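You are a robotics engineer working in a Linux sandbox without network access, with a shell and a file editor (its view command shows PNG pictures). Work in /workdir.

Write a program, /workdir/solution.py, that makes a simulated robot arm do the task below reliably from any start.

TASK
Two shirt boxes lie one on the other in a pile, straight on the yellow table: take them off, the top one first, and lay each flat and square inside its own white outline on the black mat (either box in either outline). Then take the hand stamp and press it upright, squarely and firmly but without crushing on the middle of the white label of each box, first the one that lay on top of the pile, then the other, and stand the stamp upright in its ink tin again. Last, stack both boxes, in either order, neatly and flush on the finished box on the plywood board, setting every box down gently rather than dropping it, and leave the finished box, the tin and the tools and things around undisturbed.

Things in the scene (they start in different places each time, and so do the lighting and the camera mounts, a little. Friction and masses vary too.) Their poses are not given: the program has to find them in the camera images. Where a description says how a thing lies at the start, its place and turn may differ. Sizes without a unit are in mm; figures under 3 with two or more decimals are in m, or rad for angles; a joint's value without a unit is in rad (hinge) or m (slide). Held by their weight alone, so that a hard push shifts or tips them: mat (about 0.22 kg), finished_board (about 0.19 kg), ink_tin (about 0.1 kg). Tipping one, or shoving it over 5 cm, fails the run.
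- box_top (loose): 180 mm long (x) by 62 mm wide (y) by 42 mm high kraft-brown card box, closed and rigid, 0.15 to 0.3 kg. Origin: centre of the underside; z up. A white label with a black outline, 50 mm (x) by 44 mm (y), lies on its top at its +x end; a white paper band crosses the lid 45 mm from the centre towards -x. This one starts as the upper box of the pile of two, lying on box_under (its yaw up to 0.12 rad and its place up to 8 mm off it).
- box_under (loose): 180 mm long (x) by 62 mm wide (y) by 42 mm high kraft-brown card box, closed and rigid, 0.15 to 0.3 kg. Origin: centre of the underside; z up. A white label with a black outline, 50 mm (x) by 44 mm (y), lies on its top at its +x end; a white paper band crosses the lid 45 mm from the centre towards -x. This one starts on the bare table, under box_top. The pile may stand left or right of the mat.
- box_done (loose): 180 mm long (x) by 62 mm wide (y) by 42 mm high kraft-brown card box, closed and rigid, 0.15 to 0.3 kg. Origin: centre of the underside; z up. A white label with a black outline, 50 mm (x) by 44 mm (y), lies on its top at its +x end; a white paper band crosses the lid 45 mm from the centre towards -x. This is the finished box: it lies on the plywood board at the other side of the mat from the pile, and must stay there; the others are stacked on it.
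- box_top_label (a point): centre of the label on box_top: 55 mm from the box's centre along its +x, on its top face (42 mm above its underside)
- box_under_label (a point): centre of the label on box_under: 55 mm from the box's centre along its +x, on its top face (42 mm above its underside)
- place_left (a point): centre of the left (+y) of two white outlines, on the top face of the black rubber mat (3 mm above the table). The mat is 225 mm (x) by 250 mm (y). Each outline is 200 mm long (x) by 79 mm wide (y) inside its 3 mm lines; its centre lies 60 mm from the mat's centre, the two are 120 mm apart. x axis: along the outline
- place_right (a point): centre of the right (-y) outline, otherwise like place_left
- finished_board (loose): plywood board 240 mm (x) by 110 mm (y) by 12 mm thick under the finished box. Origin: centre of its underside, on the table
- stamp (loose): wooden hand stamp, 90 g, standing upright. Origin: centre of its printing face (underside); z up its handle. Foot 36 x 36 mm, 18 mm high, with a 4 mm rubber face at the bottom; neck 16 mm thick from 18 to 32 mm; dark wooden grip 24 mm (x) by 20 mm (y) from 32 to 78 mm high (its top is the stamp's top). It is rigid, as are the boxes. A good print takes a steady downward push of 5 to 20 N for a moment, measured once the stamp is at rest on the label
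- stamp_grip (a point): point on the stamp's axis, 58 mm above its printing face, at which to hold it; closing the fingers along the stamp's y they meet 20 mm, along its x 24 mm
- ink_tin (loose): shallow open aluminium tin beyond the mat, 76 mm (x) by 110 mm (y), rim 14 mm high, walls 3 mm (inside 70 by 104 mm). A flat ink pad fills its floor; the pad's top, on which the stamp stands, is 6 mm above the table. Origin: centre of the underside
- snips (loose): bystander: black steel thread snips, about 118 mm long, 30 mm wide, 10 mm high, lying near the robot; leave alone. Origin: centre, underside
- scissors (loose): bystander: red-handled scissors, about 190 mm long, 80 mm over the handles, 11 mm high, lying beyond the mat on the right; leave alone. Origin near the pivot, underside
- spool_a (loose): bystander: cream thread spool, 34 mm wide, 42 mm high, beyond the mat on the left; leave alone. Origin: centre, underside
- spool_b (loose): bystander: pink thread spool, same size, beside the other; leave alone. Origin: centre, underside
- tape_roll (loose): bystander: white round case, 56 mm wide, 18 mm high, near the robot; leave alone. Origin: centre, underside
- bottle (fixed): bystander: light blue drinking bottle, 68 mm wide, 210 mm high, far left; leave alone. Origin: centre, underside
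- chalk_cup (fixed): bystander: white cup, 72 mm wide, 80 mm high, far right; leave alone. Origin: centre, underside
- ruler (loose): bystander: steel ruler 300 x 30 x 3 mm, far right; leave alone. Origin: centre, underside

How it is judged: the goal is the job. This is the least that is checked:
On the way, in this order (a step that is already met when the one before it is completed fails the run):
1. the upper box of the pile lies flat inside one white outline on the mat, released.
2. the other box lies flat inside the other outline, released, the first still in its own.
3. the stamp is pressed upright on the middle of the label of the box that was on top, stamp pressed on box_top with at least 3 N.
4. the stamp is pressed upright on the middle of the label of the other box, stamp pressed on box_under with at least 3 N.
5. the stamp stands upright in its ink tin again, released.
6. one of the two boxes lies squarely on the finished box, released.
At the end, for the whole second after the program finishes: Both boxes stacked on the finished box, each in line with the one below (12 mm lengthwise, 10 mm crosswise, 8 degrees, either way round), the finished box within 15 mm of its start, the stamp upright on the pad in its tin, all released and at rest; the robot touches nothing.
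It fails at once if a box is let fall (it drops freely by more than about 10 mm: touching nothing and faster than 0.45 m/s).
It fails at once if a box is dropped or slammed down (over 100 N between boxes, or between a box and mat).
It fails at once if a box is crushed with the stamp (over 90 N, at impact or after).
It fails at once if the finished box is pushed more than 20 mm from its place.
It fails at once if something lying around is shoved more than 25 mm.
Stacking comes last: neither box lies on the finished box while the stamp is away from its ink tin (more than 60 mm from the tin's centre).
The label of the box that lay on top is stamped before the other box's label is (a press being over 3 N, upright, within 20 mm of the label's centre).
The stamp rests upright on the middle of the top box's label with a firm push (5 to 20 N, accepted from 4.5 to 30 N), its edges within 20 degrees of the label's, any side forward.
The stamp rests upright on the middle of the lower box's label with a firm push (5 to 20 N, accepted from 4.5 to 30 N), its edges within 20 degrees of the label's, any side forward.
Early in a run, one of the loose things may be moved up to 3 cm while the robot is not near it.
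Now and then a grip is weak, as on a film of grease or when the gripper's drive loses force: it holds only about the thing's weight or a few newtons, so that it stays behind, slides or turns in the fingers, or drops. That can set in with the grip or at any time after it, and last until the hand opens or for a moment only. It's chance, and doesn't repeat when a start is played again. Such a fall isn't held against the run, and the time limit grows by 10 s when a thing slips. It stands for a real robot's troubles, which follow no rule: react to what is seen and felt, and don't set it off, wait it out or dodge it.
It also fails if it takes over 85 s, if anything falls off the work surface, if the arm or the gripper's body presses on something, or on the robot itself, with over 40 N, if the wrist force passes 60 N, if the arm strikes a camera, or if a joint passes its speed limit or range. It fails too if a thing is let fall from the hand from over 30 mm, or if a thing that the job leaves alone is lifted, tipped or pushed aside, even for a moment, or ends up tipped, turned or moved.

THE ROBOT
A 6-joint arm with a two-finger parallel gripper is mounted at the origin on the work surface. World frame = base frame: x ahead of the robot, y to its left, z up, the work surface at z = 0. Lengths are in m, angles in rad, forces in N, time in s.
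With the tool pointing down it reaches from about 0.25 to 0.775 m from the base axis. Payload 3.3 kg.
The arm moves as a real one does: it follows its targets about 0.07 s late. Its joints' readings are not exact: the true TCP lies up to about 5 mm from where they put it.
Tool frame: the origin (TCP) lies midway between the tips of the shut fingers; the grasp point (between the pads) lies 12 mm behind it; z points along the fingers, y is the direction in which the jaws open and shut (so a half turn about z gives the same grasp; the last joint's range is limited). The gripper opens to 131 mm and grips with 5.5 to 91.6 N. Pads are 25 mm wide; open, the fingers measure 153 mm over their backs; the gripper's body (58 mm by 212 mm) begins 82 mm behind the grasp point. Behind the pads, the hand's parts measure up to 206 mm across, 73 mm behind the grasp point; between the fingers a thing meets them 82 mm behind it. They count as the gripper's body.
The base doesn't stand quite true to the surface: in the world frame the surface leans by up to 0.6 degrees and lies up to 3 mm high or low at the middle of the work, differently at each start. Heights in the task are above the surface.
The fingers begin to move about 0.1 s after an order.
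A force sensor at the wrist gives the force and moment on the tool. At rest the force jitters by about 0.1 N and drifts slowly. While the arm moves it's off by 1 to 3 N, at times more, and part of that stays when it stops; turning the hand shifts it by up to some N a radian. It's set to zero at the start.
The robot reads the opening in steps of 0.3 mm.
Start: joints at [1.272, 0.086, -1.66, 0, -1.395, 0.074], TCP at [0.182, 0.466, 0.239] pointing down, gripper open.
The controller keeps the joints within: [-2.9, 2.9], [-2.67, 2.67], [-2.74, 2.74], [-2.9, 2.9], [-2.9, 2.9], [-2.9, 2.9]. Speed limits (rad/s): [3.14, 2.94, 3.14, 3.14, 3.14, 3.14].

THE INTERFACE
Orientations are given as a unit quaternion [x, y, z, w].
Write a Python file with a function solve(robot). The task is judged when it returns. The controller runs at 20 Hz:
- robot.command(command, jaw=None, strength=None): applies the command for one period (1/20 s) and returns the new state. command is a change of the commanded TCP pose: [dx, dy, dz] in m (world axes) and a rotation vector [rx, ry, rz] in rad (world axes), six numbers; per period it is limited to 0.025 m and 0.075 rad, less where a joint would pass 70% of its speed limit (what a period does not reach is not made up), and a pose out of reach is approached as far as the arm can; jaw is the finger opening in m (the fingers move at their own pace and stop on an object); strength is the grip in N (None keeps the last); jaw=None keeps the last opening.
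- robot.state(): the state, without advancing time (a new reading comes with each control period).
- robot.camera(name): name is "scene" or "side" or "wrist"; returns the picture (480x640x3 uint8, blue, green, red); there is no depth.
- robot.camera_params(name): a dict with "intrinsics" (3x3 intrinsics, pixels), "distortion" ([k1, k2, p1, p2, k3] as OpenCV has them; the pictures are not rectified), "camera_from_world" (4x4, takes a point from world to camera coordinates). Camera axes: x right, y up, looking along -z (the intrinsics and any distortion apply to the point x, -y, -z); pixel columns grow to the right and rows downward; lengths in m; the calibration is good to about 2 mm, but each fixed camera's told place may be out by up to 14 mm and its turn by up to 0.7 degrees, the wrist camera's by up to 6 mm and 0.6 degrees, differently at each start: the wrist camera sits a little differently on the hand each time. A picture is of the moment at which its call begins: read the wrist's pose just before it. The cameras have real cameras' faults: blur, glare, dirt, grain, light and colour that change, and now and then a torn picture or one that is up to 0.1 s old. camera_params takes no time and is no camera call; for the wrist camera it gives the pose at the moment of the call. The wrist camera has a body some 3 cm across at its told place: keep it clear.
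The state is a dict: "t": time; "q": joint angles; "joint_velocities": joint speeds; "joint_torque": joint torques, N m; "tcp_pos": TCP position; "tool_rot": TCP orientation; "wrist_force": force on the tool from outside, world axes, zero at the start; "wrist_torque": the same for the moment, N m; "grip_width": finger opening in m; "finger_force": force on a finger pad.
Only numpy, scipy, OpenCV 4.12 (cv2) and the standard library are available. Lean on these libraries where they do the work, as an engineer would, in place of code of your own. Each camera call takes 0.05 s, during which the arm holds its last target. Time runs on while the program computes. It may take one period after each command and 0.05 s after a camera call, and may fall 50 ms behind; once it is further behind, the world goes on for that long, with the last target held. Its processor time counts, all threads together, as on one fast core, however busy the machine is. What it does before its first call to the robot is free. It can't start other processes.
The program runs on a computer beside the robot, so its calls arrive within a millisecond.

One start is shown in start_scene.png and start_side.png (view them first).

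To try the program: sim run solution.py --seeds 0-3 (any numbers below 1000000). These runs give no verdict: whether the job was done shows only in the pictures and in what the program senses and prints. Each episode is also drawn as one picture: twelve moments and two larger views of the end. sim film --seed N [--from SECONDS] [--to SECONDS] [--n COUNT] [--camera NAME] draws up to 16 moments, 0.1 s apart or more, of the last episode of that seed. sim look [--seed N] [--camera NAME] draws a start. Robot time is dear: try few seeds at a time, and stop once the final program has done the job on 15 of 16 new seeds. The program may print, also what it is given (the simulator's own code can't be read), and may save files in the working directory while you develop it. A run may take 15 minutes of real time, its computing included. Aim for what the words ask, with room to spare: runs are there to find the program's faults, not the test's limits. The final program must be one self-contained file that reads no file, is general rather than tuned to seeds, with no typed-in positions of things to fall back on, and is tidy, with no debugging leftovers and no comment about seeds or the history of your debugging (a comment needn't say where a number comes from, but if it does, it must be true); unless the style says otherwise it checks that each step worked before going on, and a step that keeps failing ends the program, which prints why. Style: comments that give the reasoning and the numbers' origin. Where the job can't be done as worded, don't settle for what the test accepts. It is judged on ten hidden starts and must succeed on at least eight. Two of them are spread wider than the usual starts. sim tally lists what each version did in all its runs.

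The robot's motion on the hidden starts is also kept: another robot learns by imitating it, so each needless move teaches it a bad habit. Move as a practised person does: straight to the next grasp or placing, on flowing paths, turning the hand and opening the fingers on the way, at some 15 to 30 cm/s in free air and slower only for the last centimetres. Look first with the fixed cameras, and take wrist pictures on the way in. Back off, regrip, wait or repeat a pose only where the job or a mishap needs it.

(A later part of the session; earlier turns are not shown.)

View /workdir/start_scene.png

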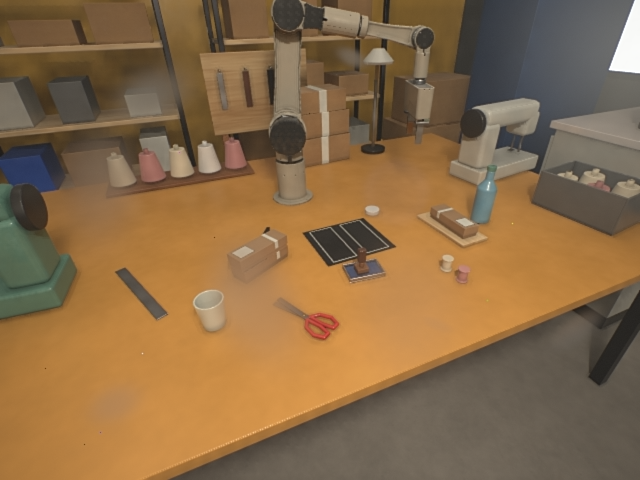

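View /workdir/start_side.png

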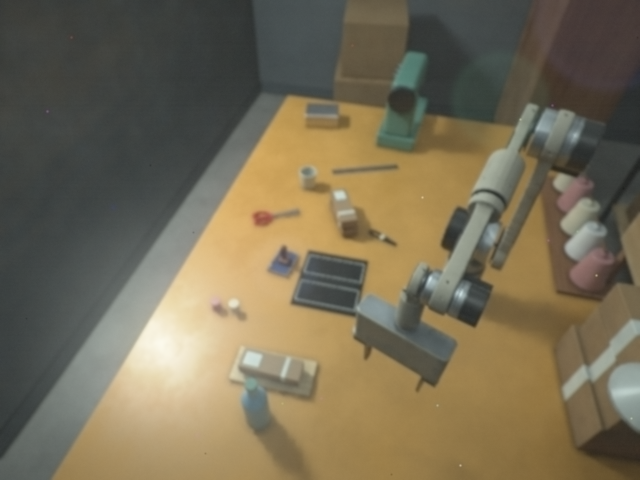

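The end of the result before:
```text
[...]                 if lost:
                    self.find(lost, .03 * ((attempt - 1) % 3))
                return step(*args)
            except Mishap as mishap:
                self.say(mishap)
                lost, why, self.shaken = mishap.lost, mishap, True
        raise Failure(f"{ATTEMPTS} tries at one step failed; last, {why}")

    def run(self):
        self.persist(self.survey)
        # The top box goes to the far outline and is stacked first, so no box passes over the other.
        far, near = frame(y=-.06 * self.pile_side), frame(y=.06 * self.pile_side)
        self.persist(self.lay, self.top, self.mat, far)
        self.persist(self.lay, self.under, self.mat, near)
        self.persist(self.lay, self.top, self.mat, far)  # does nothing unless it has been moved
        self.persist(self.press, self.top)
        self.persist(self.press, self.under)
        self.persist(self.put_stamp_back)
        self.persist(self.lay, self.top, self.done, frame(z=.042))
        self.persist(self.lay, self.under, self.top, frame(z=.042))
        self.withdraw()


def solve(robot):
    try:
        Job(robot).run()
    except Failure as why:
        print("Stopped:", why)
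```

View /workdir/pics/part_3_109.png

```bash
cd /workdir && sed -n 304,600p solution.py
```

```bash
cd /workdir && sed -n 600,865p solution.py
```

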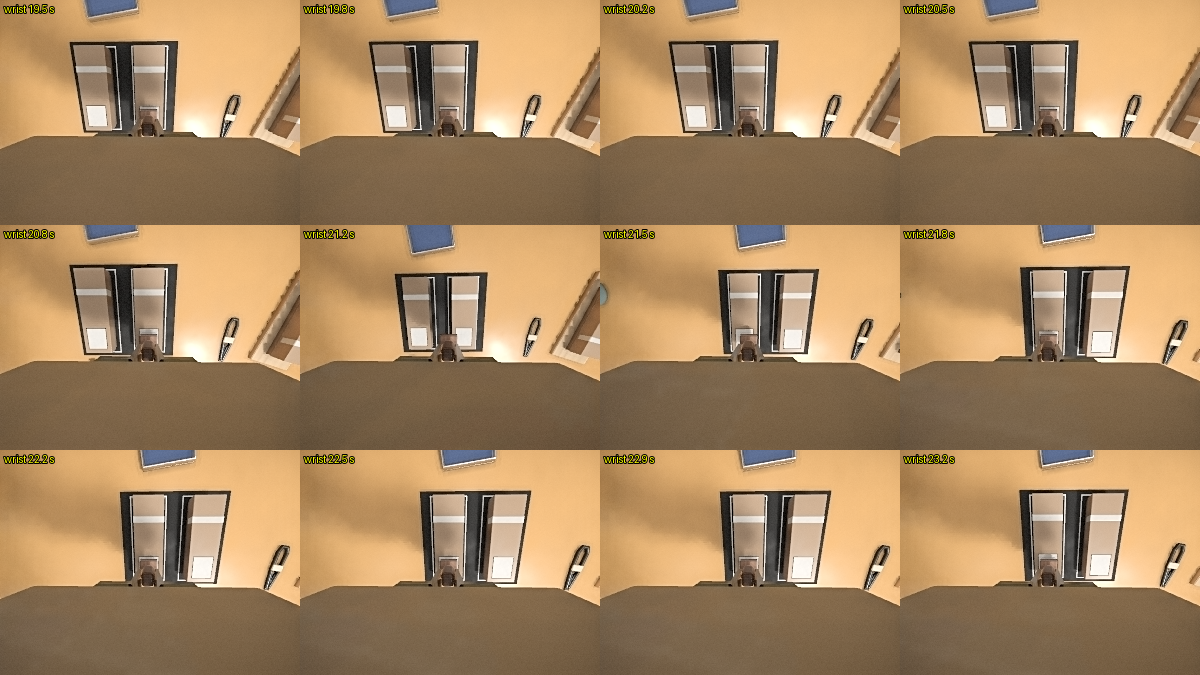

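```text
            sums = fft.irfft2(np.concatenate([P * T[0], T[1:] * P[0], (P[2:] * T[2:]).sum(0)[None]]))
            sums = sums[:, window[:, None], window]
            count, pp, p, tt, t, pt = np.maximum(sums[0], 1), sums[1], sums[2:5], sums[5], sums[6:9], sums[9]
            grain = .003 * count  # keeps blank patches from matching by chance
            spread = (pp - (p * p).sum(0) / count + grain) * (tt - (t * t).sum(0) / count + grain)
            score = (pt - (p * t).sum(0) / count) / np.sqrt(np.maximum(spread, 1e-6))
            score *= np.minimum(1, count / (share * mask.sum()))
            if len(views) > 1:  # cameras may disagree by a cell
                score = .1 * score + .9 * ndimage.maximum_filter(score, 3)
            total += score / len(views)
        row, col = np.unravel_index(total.argmax(), total.shape)
        matches.append((total[row, col], frame(*centre + [window[col] * cell, window[row] * cell, 0], yaw)))
    return best(matches)


def fit(view, edges, pose, freedom, spans=(8, 4, 2)):
    """Support (0 to 1) and pose of `edges` moved onto the picture's edges.

    `freedom` is how far each of the pose's own six coordinates may be off; 0 holds one fixed.
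    Each round looks `span` pixels to either side of every edge point.
    """
    freedom = np.array(freedom, float)
    axes = np.diag(freedom)[freedom > 0]
    u = np.zeros(len(axes))
    for span in spans:
        T = pose @ frame(*u @ axes)
        pixels = view.project(apply(T, edges[:, :3]))
        along = view.project(apply(T, edges[:, :3] + .001 * edges[:, 3:6])) - pixels
        normal = along[:, ::-1] * [1, -1] / np.linalg.norm(along, axis=1, keepdims=True)
        steps = np.arange(-span - 2, span + 2.1, .5)
        across = pixels[:, None] + steps[:, None] * normal[:, None]
        clear = view.sees(across)
        seen = clear[:, abs(steps) < 1.6].all(1)
        if seen.sum() < 15:
            return 0., pose
        profile, pixels, normal, e = view.colours(across[seen]), pixels[seen], normal[seen], edges[seen]
        profile /= profile.mean(1, keepdims=True) + 12
        slope = 2 * ndimage.gaussian_filter1d(profile, 1., axis=1, order=1)
        ridge = -8 * ndimage.gaussian_filter1d(profile.mean(2), 2.2, axis=1, order=2)
        response = np.choose(e[:, 6:7].astype(int),
                             [np.sqrt((slope ** 2).mean(2)), slope.mean(2), slope[..., 2], ridge])
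        # Clear edges give 0.06 or more. Of those the nearest is taken, not the strongest,
        # or the mat's white lines would win over a box's outline.
        peaks = response * (response == ndimage.maximum_filter1d(response, 3, axis=1)) * clear[seen]
        k = 4 + (np.tanh(peaks / .07) * np.exp(-.5 * (steps / span) ** 2))[:, 4:-4].argmax(1)
        before, peak, after = (a[np.arange(len(k)), k + j] for a, j in ((response, -1), (peaks, 0), (response, 1)))
        vertex = np.clip((after - before) / np.maximum(2 * (2 * peak - before - after), 1e-6), -1, 1)
        found = pixels + (steps[k] + .5 * vertex)[:, None] * normal
        weight = e[:, 7] * np.clip(peak / .06, 0, 1)

        def miss(v):
            return ((view.project(apply(pose @ frame(*v @ axes), e[:, :3])) - found) * normal).sum(1)

        # Reweighted least squares: stray edges fade out while the pull towards `pose` stays whole.
        now = miss(u)
        J = np.column_stack([(miss(u + d) - now) / 1e-3 for d in 1e-3 * np.eye(len(u))])
        wanted = J @ u - now
        for scale in span / np.array([2, 4, 5, 5]):
            w = weight ** 2 / (1 + ((J @ u - wanted) / scale) ** 2)
            u = np.linalg.solve(J.T * w @ J + .5 * np.eye(len(u)), J.T * w @ wanted)
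    # Edges of one direction alone fit just as well when slid along it, so the weaker direction counts.
    good, lengthwise = (abs(miss(u)) < .9) & (peak > .02), abs(e[:, 3]) > abs(e[:, 4])
    support = min(np.average(good[part], weights=e[part, 7]) for part in (lengthwise, ~lengthwise) if part.any())
    return support, pose @ frame(*u @ axes)


def best(results):
    return max(results, key=lambda result: result[0])


def fit_close(view, pose, height_known):
    """Support and pose of a box between the fingers, which is within 2 cm of `pose`.

    The mat's lines run close beside it and can fake another height, so a known one isn't given up lightly.
    """
    level = 0., pose
    for shifts, spans in (((-.003, 0, .003), (3, 2, 2)), ((-.016, -.008, .008, .016), (8, 4, 2))):
        if level[0] < .5:
            level = best([level] + [fit(view, HELD_BOX_EDGES, pose @ frame(x), [.003, .003, 0, .03, 0, 0], spans)
                                    for x in shifts])
    free = best(fit(view, HELD_BOX_EDGES, start, [.003, .003, .003, .03, 0, 0], spans)
                for start, spans in ((level[1], (3, 2)), (pose, (8, 4, 2))))
    return free if free[0] > level[0] + (.25 if height_known else -.1) else level


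class Thing:
    """Something on the table, and what is known of its pose."""

    LAGS = np.array([.005, .035, .065, .095])  # a picture may be up to 0.1 s old

    def __init__(self, name, shape, pose, period=2 * np.pi):
        self.name, self.shape, self.pose, self.period = name, shape, pose, period
        self.sightings = deque(maxlen=4)
        self.fallen = self.tilted = False  # found after a mishap; lying aslant
        self.height = None  # once measured from close by, it is better than any sighting's

    def put(self, pose):
        """Take a pose found from close by with the hand at rest, in place of all earlier ones."""
        self.sightings.clear()
        self.height = pose[2, 3]
        self.note(pose, np.zeros(6), 0.)

    def note(self, pose, drift, distance):
        """Take in a sighting; says whether an earlier one bears it out.

        `drift` is how the pose changes per second of the picture's age. Each sighting is given the
        age that best reconciles it with the newest, at a cost if that is more than the least.
        A camera turned by 0.8 degrees errs by 1.4% of the distance, so near sightings count most;
        height shows only as size and errs about twice as much.
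        """
        sigma = np.r_[np.array([1, 1, 2]) * (.001 + .014 * distance), .03, .04, .04]
        self.sightings.append((coords(pose) + self.LAGS[:, None] * drift, sigma ** 2 + (.015 * drift) ** 2))
        options, variance = map(np.array, zip(*self.sightings))
        options[..., 3] = options[-1, 0, 3] + wrap(options[..., 3] - options[-1, 0, 3], self.period)
        stale, limit = 2. * (self.LAGS > self.LAGS[0]), 3 ** 2
        cost = ((options[-1][:, None, None] - options) ** 2 / (variance + variance[-1])[:, None]).sum(3) + stale
        cost = cost[np.argmin(np.minimum(cost.min(2), limit).sum(1) + stale)]
        agree, lag = np.flatnonzero(cost.min(1) < limit), cost.argmin(1)
        if len(agree) > 1 or len(options) == 1:
            self.pose = frame(*np.average(options[agree, lag[agree]], axis=0, weights=1 / variance[agree]))
        if self.height is not None:
            self.pose[2, 3] = self.height
        return len(agree) > 1

    def solids(self):
        return [apply(self.pose, corners) for corners, _, _ in self.shape.parts if np.ptp(corners[:, 2])]


# ---------------------------------------------------------------- moving

class Arm:
    """Follows `route`, a list of (coords, speed), through a 0.45 s window of half periods."""

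    WINDOW = np.hanning(19)[1:-1] / np.hanning(19).sum()
    LAG = .225  # half the window

    def __init__(self, robot):
        self.robot = robot
        self.state = robot.state()
        self.sent = coords(self.hand)
        self.jaw, self.strength = .062 + JAW_ROOM, GRIP
        self.owed = self.calm = 0
        self.loads = deque([0.], maxlen=6)
        self.route, self.lead = [], self.sent
        self.trail = deque([self.lead] * len(self.WINDOW), maxlen=len(self.WINDOW))

    @property
    def hand(self):
        T = np.eye(4)
        T[:3, :3] = Rotation.from_quat(self.state["tool_rot"]).as_matrix() * [1, -1, -1]
        T[:3, 3] = self.state["tcp_pos"]
        return T

    @property
    def opening(self):
        return self.state["grip_width"]

    @property
    def load(self):
        return self.state["wrist_force"][2]

    @property
    def speed(self):
        return np.linalg.norm((self.trail[-1] - self.trail[0])[:3]) / (2 * self.LAG)

    @property
    def idle(self):
        return not self.route and abs(self.lead - self.sent).max() < 1e-5

    def halt(self, coast=False):
        """Stop sinking at once, and travelling too unless `coast`; a rise is left to run out."""
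        stop = np.full(6, not coast)
        stop[2] = self.trail[-1][2] <= self.trail[0][2]
        self.trail.extend(np.where(stop, self.sent, self.trail))
        self.route, self.lead = [], self.trail[-1]

    def advance(self, time):
        while self.route and time > 0:
            point, speed = self.route[0]
            gap = point - self.lead
            # The last joint also has to undo the base's turn; it is kept to half its speed limit.
            base_turn = np.arctan2(point[1], point[0]) - np.arctan2(self.lead[1], self.lead[0])
            needed = max(np.linalg.norm(gap[:3]) / speed, np.linalg.norm(gap[3:]) / TURN_SPEED,
                         abs(gap[3] - base_turn) / 1.6, 1e-9)
            self.lead = self.lead + gap * min(1, time / needed)
            if needed <= time:
                self.route.pop(0)
            time -= needed
        self.trail.append(self.lead)

    def step(self, extra=0):
        for _ in range(2 + extra + self.owed):
            self.advance(PERIOD / 2)
        self.owed = 0
        # Stay just inside the controller's limits per period, as it doesn't make up what it cuts off.
        gap = self.WINDOW @ np.array(self.trail) - self.sent
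        x, y = self.sent[:2]
        last_joint = gap[3] - (x * gap[1] - y * gap[0]) / (x * x + y * y)
        gap /= max(1, np.linalg.norm(gap[:3]) / .024, np.linalg.norm(gap[3:]) / .072, abs(last_joint) / .1)
        turn = frame(*self.sent + gap)[:3, :3] @ frame(*self.sent)[:3, :3].T
        self.sent = self.sent + gap
        self.loads.append(self.load)
        self.state = self.robot.command(np.r_[gap[:3], Rotation.from_matrix(turn).as_rotvec()],
                                        jaw=self.jaw, strength=self.strength)
        # Moving slowly the arm is within about 2 mm of its target; more means something was cut off.
        self.calm = self.calm + 1 if (abs(gap) < [.001, .001, .001, .002, .002, .002]).all() else 0
        error = coords(self.hand) - self.sent
        if self.calm > 3 and (abs(error) > [.003, .003, .005, .012, .012, .012]).any():
            self.sent, self.calm = self.sent + error, 0

    def picture(self):
        """A wrist picture. The period it holds the arm is made up half before and half after."""
        before, then = self.hand, self.state["t"]
        self.step(extra=1)
        self.owed = 1
        view = View(self.robot.camera_params("wrist"), self.robot.camera("wrist"), self.hand)
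        view.rewind, view.interval = before @ np.linalg.inv(self.hand), self.state["t"] - then
        return view


# ---------------------------------------------------------------- the job

class Job:
    def __init__(self, robot):
        self.robot, self.arm = robot, Arm(robot)
        self.mount = np.eye(4)   # where the fingers appear in the told wrist camera's frame
        self.held = None         # the thing in the fingers ...
        self.grip = None         # ... its pose in the hand's frame ...
        self.grip_width = 0.     # ... the opening it was gripped at ...
        self.slipped = False     # ... and whether it has moved since
        self.rest = None         # the pose at which it last stood
        self.lift_to = 0.        # height to rise to before travelling
        self.clear_at = 0.       # height above which the fingers are clear of what they let go
        self.table_points = []   # points of the table's surface, measured from straight above
        self.shaken = False      # whether a mishap may have moved things since the last release

    # -- looking

    def survey(self):
        """Find everything roughly with the fixed cameras, and true the wrist camera on the fingers."""
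        robot, hand = self.robot, self.arm.hand
        own = [apply(hand, part) for part in HAND_AND_WRIST]
        fixed = [View(robot.camera_params(name), robot.camera(name)).behind(*own) for name in ("scene", "side")]
        wrist = View(robot.camera_params("wrist"), robot.camera("wrist"), hand)

        edges, tries = finger_edges(self.arm.opening), (-.004, 0, .004)  # it may sit 6 mm off
        support, seen = best(fit(wrist, edges, hand @ frame(x, y), [.004, .004, .004, 0, 0, 0], (4, 2))
                             for x in tries for y in tries)
        if support > SEEN:
            self.mount = between(hand, seen)

        def locate(views, shape, centre, reach, yaws, cell):
            """Search widely in coarse cells, then around the best match in fine ones."""
            _, pose = search(views, shape, np.array(centre), reach, yaws, cell, .7)
            turns = np.array([-.45, 0, .45]) * (yaws[1] - yaws[0]) if len(yaws) > 1 else np.zeros(1)
            return search(views, shape, pose[:3, 3], 3 * cell, coords(pose)[3] + turns, .6 * cell, .7)

        # The arm works from 0.25 to 0.775 m, so the searches span that. Each fixed camera is then
        # shifted to agree on the mat, which lets the two tell the pile from the lower finished box.
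        # They are told to within about 2 cm, so one that is 6 cm off hasn't seen it and is left out.
        mats = [(*locate([view], MAT, (.5, 0, .003), .24, np.arange(-.5, .51, .125), .008), view) for view in fixed]
        mat_score, mat, _ = best(mats)
        mats = [(pose, view) for _, pose, view in mats if np.linalg.norm((pose - mat)[:3, 3]) < .06]
        mat = frame(*np.mean([coords(pose) for pose, _ in mats], axis=0))
        for pose, view in mats:
            view.T = view.T @ frame(*(pose - mat)[:3, 3])

        # What has been found is masked: the templates expect bare table around a thing.
        fixed = [view.behind(apply(mat, MAT.parts[0][0])) for _, view in mats]
        beyond_mat = apply(mat, np.array([.2, 0, -.003]))
        tin_score, tin = locate(fixed, TIN, beyond_mat, .16, np.arange(-4, 4) * np.pi / 8, .007)
        fixed = [view.behind(apply(tin, TIN.parts[0][0])) for view in fixed]

        def box_beside_mat(side, shape, z):
            return locate(fixed, shape, (.5, mat[1, 3] + side * .37, z), .25, np.arange(20) * np.pi / 10, .01)

        layouts = [(*box_beside_mat(side, ON_PILE, .042), *box_beside_mat(-side, ON_BOARD, .012), side)
                   for side in (1, -1)]
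        pile_score, pile, done_score, done, self.pile_side = max(layouts, key=lambda found: found[0] + found[2])
        if min(mat_score, tin_score, pile_score, done_score) < .35:  # true matches score about 0.6 to 0.9
            raise Mishap("the mat, the ink tin, the pile or the finished box is not to be seen")

        self.mat, self.tin = Thing("mat", MAT, mat), Thing("ink tin", TIN, tin)
        self.top = Thing("top box", ON_PILE, pile)
        self.under = Thing("lower box", ON_TABLE, pile @ frame(z=-.042))
        self.done = Thing("finished box", ON_BOARD, done)
        self.stamp = Thing("stamp", IN_TIN, tin @ ON_PAD, np.pi / 2)

        # The only bystanders tall enough to be in the way. The bottle's shoulder is judged from pictures.
        fixed = [view.behind(*self.top.solids(), *self.done.solids()) for view in fixed]
        _, bottle = locate(fixed + [self.corrected(wrist)], BOTTLE, (.55, .55, 0), .22, [0], .008)
        _, cup = locate(fixed, CUP, (.55, -.5, 0), .22, [0], .008)
        self.posts = [(*bottle[:2, 3], .034, .155), (*bottle[:2, 3], .018, .21), (*cup[:2, 3], .036, .08)]

    def corrected(self, view):
        view.T = view.T @ view.hand @ self.mount @ np.linalg.inv(view.hand)
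        return view.behind(apply(view.hand, HAND_BODY))
```

```text
        return view.behind(apply(view.hand, HAND_BODY))

    def picture(self):
        return self.corrected(self.arm.picture())

    def unhidden(self, view, thing):
        """The view without what the fingers, their load and the things standing beside `thing` cover."""
        solids = [apply(view.hand, finger) for finger in fingers(self.arm.opening)]
        if self.held:
            self.held.pose = view.hand @ self.grip
            solids += self.held.solids()
        for other in (self.top, self.under, self.stamp):
            if other not in (thing, self.held) and other.sightings and other.pose[2, 3] > thing.pose[2, 3] - .01:
                solids += other.solids()
        return view.behind(*solids)

    def share(self, thing):
        """How much of a thing a wrist picture taken now would show."""
        view = self.corrected(View(self.robot.camera_params("wrist"), hand=self.arm.hand))
        return self.unhidden(view, thing).share(thing.shape, thing.pose)

    def measure(self, thing, view):
        """Support and pose of a thing in a wrist picture."""
        view = self.unhidden(view, thing)
        support, pose = self.match(thing, view, thing.pose)
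        if support < .6 and thing.shape.edges is BOX_EDGES and thing.height is None:
            turned = self.match(thing, view, thing.pose @ frame(yaw=np.pi))  # the label at the other end
            if turned[0] > .7:
                return turned
        return support, pose

    def match(self, thing, view, guess):
        """Search around `guess`, then fit the edges."""
        shape, starts = thing.shape, [guess]
        freedom = [.01, .01, .006, .1, .1 * thing.tilted, .1 * thing.tilted]
        partial = bool(thing.sightings) and view.share(shape, thing.pose) < .3
        if partial:  # a few edges can confirm a known pose, but not tell its height
            freedom = [.003, .003, 0, .01, 0, 0]
        elif not thing.tilted:
            # The reach covers the fixed cameras' 2 cm and the 3 cm that a thing may be moved.
            yaws, reach = np.arange(-.1, .11, .1) if thing.sightings else np.arange(-.3, .31, .1), .05
            if thing is self.stamp:  # any way round, anywhere on the pad
                yaws, reach = 2.3 * yaws, .036
            starts.append(search([view], shape, guess[:3, 3], reach, coords(guess)[3] + yaws)[1])
        if thing is self.stamp:  # its grip hides some of its foot, and it is too small to tell its height by
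            view, freedom[2] = view.behind(apply(starts[-1], STAMP_PARTS[1][0])), 0

        def fitted(start):
            support, pose = fit(view, shape.edges, start, freedom)
            return support * (partial or view.share(shape, pose) > .2), pose

        support, pose = best(map(fitted, starts))
        # The label ends 11 mm short of the lid and the band is 12 mm wide, so a fit can be an edge or two out.
        for _ in range(2 if shape.edges is BOX_EDGES and not partial else 0):
            start, before = pose if support > SEEN else guess, support
            if support < .85:
                support, pose = best([(support, pose)] + [fitted(start @ frame(x)) for x in (-.011, .011)])
            if support == before:
                break
        return support, pose

    def sight(self, thing, view):
        """Update a thing from a wrist picture; says whether its pose is confirmed, None if it isn't seen."""
        if thing.shape is IN_TIN:
            self.sight(self.tin, view)
            if not thing.sightings:
                thing.pose = self.tin.pose @ ON_PAD
            thing.pose[2, 3] = self.tin.pose[2, 3] + .006
        support, pose = self.measure(thing, view)
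        if support < SEEN or thing.height is not None and abs(pose[2, 3] - thing.height) > .015:
            return None
        drift = coords(view.rewind @ pose) - coords(pose)
        drift[3] = wrap(drift[3])
        offset = (pose - view.hand)[:3, 3]
        return thing.note(pose, drift / view.interval, np.linalg.norm(offset[:2]) + .3 * abs(offset[2]))

    def table_height(self, x, y):
        """The table's height from a plane through the points measured so far."""
        points = np.array(self.table_points or [(x, y, 0.)])
        rows = np.c_[np.ones(len(points)), points[:, :2] - [x, y]]
        # Points are good to 1 mm and the slope is within 0.01, which gives the slopes' weight of 0.1.
        return np.linalg.lstsq(np.vstack([rows, .1 * np.eye(3)[1:]]), np.r_[points[:, 2], 0, 0], rcond=None)[0][0]

    def check_grip(self, view):
        """See whether the load has moved in the fingers; between flat pads it can only slide and pitch."""
        if self.grip[0, 3] < -.025:  # held so far forward that too little of it is in view
            return
        pivot = frame(z=.012 if self.held is self.stamp else .02)  # the middle of the pads' contact
        load = between(pivot, self.grip)
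        edges = FOOT_FRONT if self.held is self.stamp else HELD_BOX_EDGES
        edges = np.hstack([apply(load, edges[:, :3]), edges[:, 3:6] @ load[:3, :3].T, edges[:, 6:]])
        pivot = view.hand @ pivot
        if self.held is self.stamp:  # only its pitch shows; a slide is felt as an early contact
            unmoved, _ = fit(view, edges, pivot, [0, 0, 0, 0, .03, 0], (3, 2))
            support, pose = fit(view, edges, pivot, [0, 0, 0, 0, .2, 0], (16, 4, 2))
        else:
            unmoved, _ = fit(view, edges, pivot, [.0005, .0005, 0, 0, 0, 0], (2, 2))
            if unmoved > .5:
                return
            support, pose = 0., pivot
            for pitch in (0, -.15, .15, -.3, .3):
                if support < .75:
                    support, pose = best([(support, pose)] + [
                        fit(view, edges, pivot @ frame(z=-slide, pitch=pitch), [.004, 0, .01, 0, .1, 0], (6, 3, 2))
                        for slide in (0, .01, .02)])
        _, _, slide, _, pitch, _ = coords(between(pivot, pose))
        if support > max(.6, unmoved + .3) and (abs(slide) > .002 or abs(pitch) > .05):
            self.grip, self.slipped = between(view.hand, pose @ load), True

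    def find(self, thing, extra):
        """Look from above, `extra` further off than usual, for a thing that fell or isn't where expected."""
        arm = self.arm
        place = frame(*thing.pose[:2, 3], 0, np.clip(arm.lead[3], -1, 1))
        # The hand hides what is behind it, and a load what is straight ahead.
        aside = np.copysign(.16, between(place, arm.hand)[1, 3]) if self.held else 0.
        spot = coords(place @ frame(-.07 - extra, aside, .19 + extra))
        spot[:2] *= max(1, NEAREST / np.linalg.norm(spot[:2]))
        arm.route = self.route_over(spot, 0.) + [(spot, SINK_SPEED)]
        while not arm.idle:
            self.step()
        view = self.picture()
        thing.sightings.clear()
        thing.tilted, thing.height = False, None
        if thing is self.stamp:
            support, pose = self.find_stamp(view)
        elif thing in (self.top, self.under):
            support, pose = self.find_box(thing, view)
        else:
            support, pose = self.find_unmoved(thing, view)
        if support < SEEN + .1:  # a wide search has more chances to be fooled
            raise Mishap(f"the {thing.name} is not to be seen the right way up", thing)
        thing.note(pose, np.zeros(6), .15)

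    def find_box(self, box, view):
        """A fallen box may lie on the table or the mat, on other boxes, or aslant with one end on them.

        Most of it must be in sight: with its label hidden, its mirror image about the band fits as well.
        """
        others = [other for other in (self.top, self.under, self.done) if other is not box]
        table, found = self.table_height(*box.pose[:2, 3]), [(0., box.pose)]
        box.shape, box.fallen = BOX, True
        for shape, z in ((ON_TABLE, 0), (ON_MAT, .003), (BOX, .003), (BOX, .025), (BOX, .048), (BOX, .096)):
            if best(found)[0] > .85:
                break
            box.pose[2, 3] = table + z
            clear = self.unhidden(view, box)
            if z < .012:
                clear = clear.behind(self.done.solids()[1])
            _, pose = search([clear], shape, box.pose[:3, 3], .13, np.arange(36) * np.pi / 18, .007, .95)
            for pitch, roll in ((0, 0), (-.25, 0), (.25, 0), (0, -.3), (0, .3)):
                start = pose @ frame(z=.042, pitch=pitch, roll=roll) @ frame(z=-.042)
                support, fitted = fit(clear, BOX_EDGES, start, [.01, .01, .02, .1, .1, .1], (8, 6, 3, 2))
                if all(np.linalg.norm((fitted - other.pose)[:3, 3]) > .025 for other in others):
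                    found.append((support * (clear.share(BOX, fitted) > .7), fitted))
        support, pose = best(found)
        # Tilt shows only faintly from above, so a level pose is preferred if it fits about as well.
        level = fit(view, BOX_EDGES, frame(*coords(pose)[:4]), [.01, .01, .01, .1, 0, 0])
        box.tilted = level[0] < support - .15
        return (support, pose) if box.tilted or not support else level

    def find_stamp(self, view):
        """The stamp may stand in its tin or on a label; from any higher fall it would have toppled."""
        stamp, tin, found = self.stamp, self.tin, []
        if tin.height is None:  # the hand has not been there yet
            tin.sightings.clear()
            _, tin.pose = self.find_unmoved(tin, view)
        places = [(IN_TIN, tin.pose @ ON_PAD)] + [(ON_LABEL, box.pose @ LABEL) for box in (self.top, self.under)]
        for stamp.shape, stamp.pose in places[:1 if tin.height is None else 3]:
            found.append((*self.measure(stamp, view), stamp.shape))
        support, stamp.pose, stamp.shape = best(found)
        return support, stamp.pose

    def find_unmoved(self, thing, view):
        """For when the fixed cameras were mistaken. The mat and the tin look the same after a half turn."""
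        yaws = coords(thing.pose)[3] + np.arange(-9, 27 if thing is self.done else 9) * np.pi / 18
        _, thing.pose = search([self.unhidden(view, thing)], thing.shape, thing.pose[:3, 3], .16, yaws, .006, .6)
        return self.measure(thing, view)

    # -- moving

    def obstacles(self, ignored):
        """Everything known to stand on the table, as upright posts: x, y, radius, top."""
        posts = list(self.posts)
        for box in (self.top, self.under, self.done):
            if box is not ignored:
                posts += [(x, y, 0, z) for x, y, z in apply(box.pose, LID)]
        if self.stamp is not ignored:  # its foot's half diagonal; more while only the tin has been seen
            x, y, z = self.stamp.pose[:3, 3]
            posts.append((x, y, .026 if self.stamp.sightings else .04, z + .078))
        return np.array(posts)

    def route_over(self, goal, height, via=None):
        """The lowest arch from the lead point to at least `height` above the goal, or as far as `via`."""
        arm = self.arm
        path = np.linspace(arm.lead, goal, 25)
        if via is not None:
            path = np.vstack([np.linspace(arm.lead, via, 17), np.linspace(via, goal, 9)[1:]])
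        radius = np.linalg.norm(path[:, :2], axis=1, keepdims=True)
        path[:, :2] *= np.maximum(1, min(NEAREST, *radius[[0, -1], 0]) / radius)
        parts = [block(.025, max(arm.jaw, arm.opening) + .022, 0, .085), HAND_BULK]
        if self.held:  # a slide of the stamp doesn't show in pictures, so it is given 12 mm more
            parts.append(apply(self.grip, self.held.shape.parts[0][0]) - [0, 0, .012 * (self.held is self.stamp)])
        posts, z = self.obstacles(self.held), np.zeros(len(path))
        for part in parts:
            # Go over what comes within 2 cm, unless the move has to start or end that near it anyway.
            gap = gaps(path, part, posts)
            close = gap < np.clip(gap[[0, -1]].min(0) - .005, .008, .02)
            z = np.maximum(z, np.where(close, posts[:, 3], CLUTTER).max(1) + CLEARANCE - part[:, 2].min())
        z[0], z[-1] = max(z[0], arm.lead[2], self.lift_to), max(z[-1], goal[2] + height)
        corners = [0]  # of a string drawn taut over these heights
        while corners[-1] < len(z) - 1:
            i = corners[-1]
            corners.append(i + 1 + np.argmax((z[i + 1:] - z[i]) / np.arange(1, len(z) - i)))
        path[:, 2] = np.interp(range(len(z)), corners, z[corners])
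        return [(path[0], LIFT_SPEED)] + [(point, TRAVEL_SPEED) for point in path[1:None if via is None else 17]]

    def viewpoint(self, goal):
        """A point 11 cm short of the goal from which neither a held box nor the hand hides it."""
        gap = (goal - self.arm.lead)[:2]
        bearing = goal[3] + np.clip(wrap(np.arctan2(gap[1], gap[0]) - goal[3]), -1.45, 1.45)
        return goal - .11 * np.array([np.cos(bearing), np.sin(bearing), 0, 0, 0, 0])

    def step(self):
        """One period, in which a lost load is noticed by the fingers closing."""
        arm = self.arm
        arm.step()
        if max(point[2] for point in arm.trail) > self.lift_to - .002:
            self.lift_to = 0.
        if self.held and arm.opening < self.grip_width - SQUEEZE / 2:
            thing, self.held = self.held, None
            stayed = np.linalg.norm((arm.hand @ self.grip - self.rest)[:2, 3]) < .012
            arm.halt(coast=not stayed)
            arm.jaw = self.grip_width + JAW_ROOM
            if stayed:
                thing.put(self.rest)
                raise Mishap(f"the {thing.name} stayed behind")
            thing.sightings.clear()
            thing.pose = frame(*coords(arm.hand @ self.grip)[:4])
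            raise Mishap(f"the {thing.name} fell from the fingers", thing)

    def approach(self, target, goal_of, height, margin=None):
        """Travel to `height` above goal_of() and sink to it, correcting it from pictures of the target.

        The hand sinks only once two sightings agree. Given a `margin`, it creeps from that far above
        the goal to 10 mm below it. Returns the force from before a contact, or None if there was none.
        """
        arm = self.arm
        stacking = self.held not in (None, self.stamp) and target is not self.mat
        # A place that the hand has been at itself only needs checking. A held box hides the stack
        # from above, so any other stack is looked at from beside it.
        sure = self.held and target is not self.mat and target.height is not None and not self.shaken
        via = self.viewpoint(coords(goal_of())) if stacking and not sure else None
        misses, looked_at, had_last_look = 0, -1., False

        def plan(old):
            goal = coords(goal_of())
            above = old is not None and np.allclose(arm.lead[:2], old[:2]) and not self.lift_to
            if above and np.linalg.norm((goal - old)[:2]) < .008:
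                arm.lead, arm.route = np.r_[goal[:2], arm.lead[2], goal[3:]], []
            else:
                arm.route = self.route_over(goal, height, None if sure else via)
            if sure and margin is None:
                arm.route.append((goal, SINK_SPEED))
            elif sure:
                slow = goal + [0, 0, margin + CREEP_SPEED * arm.LAG, 0, 0, 0]
                if arm.route or arm.lead[2] > slow[2]:
```

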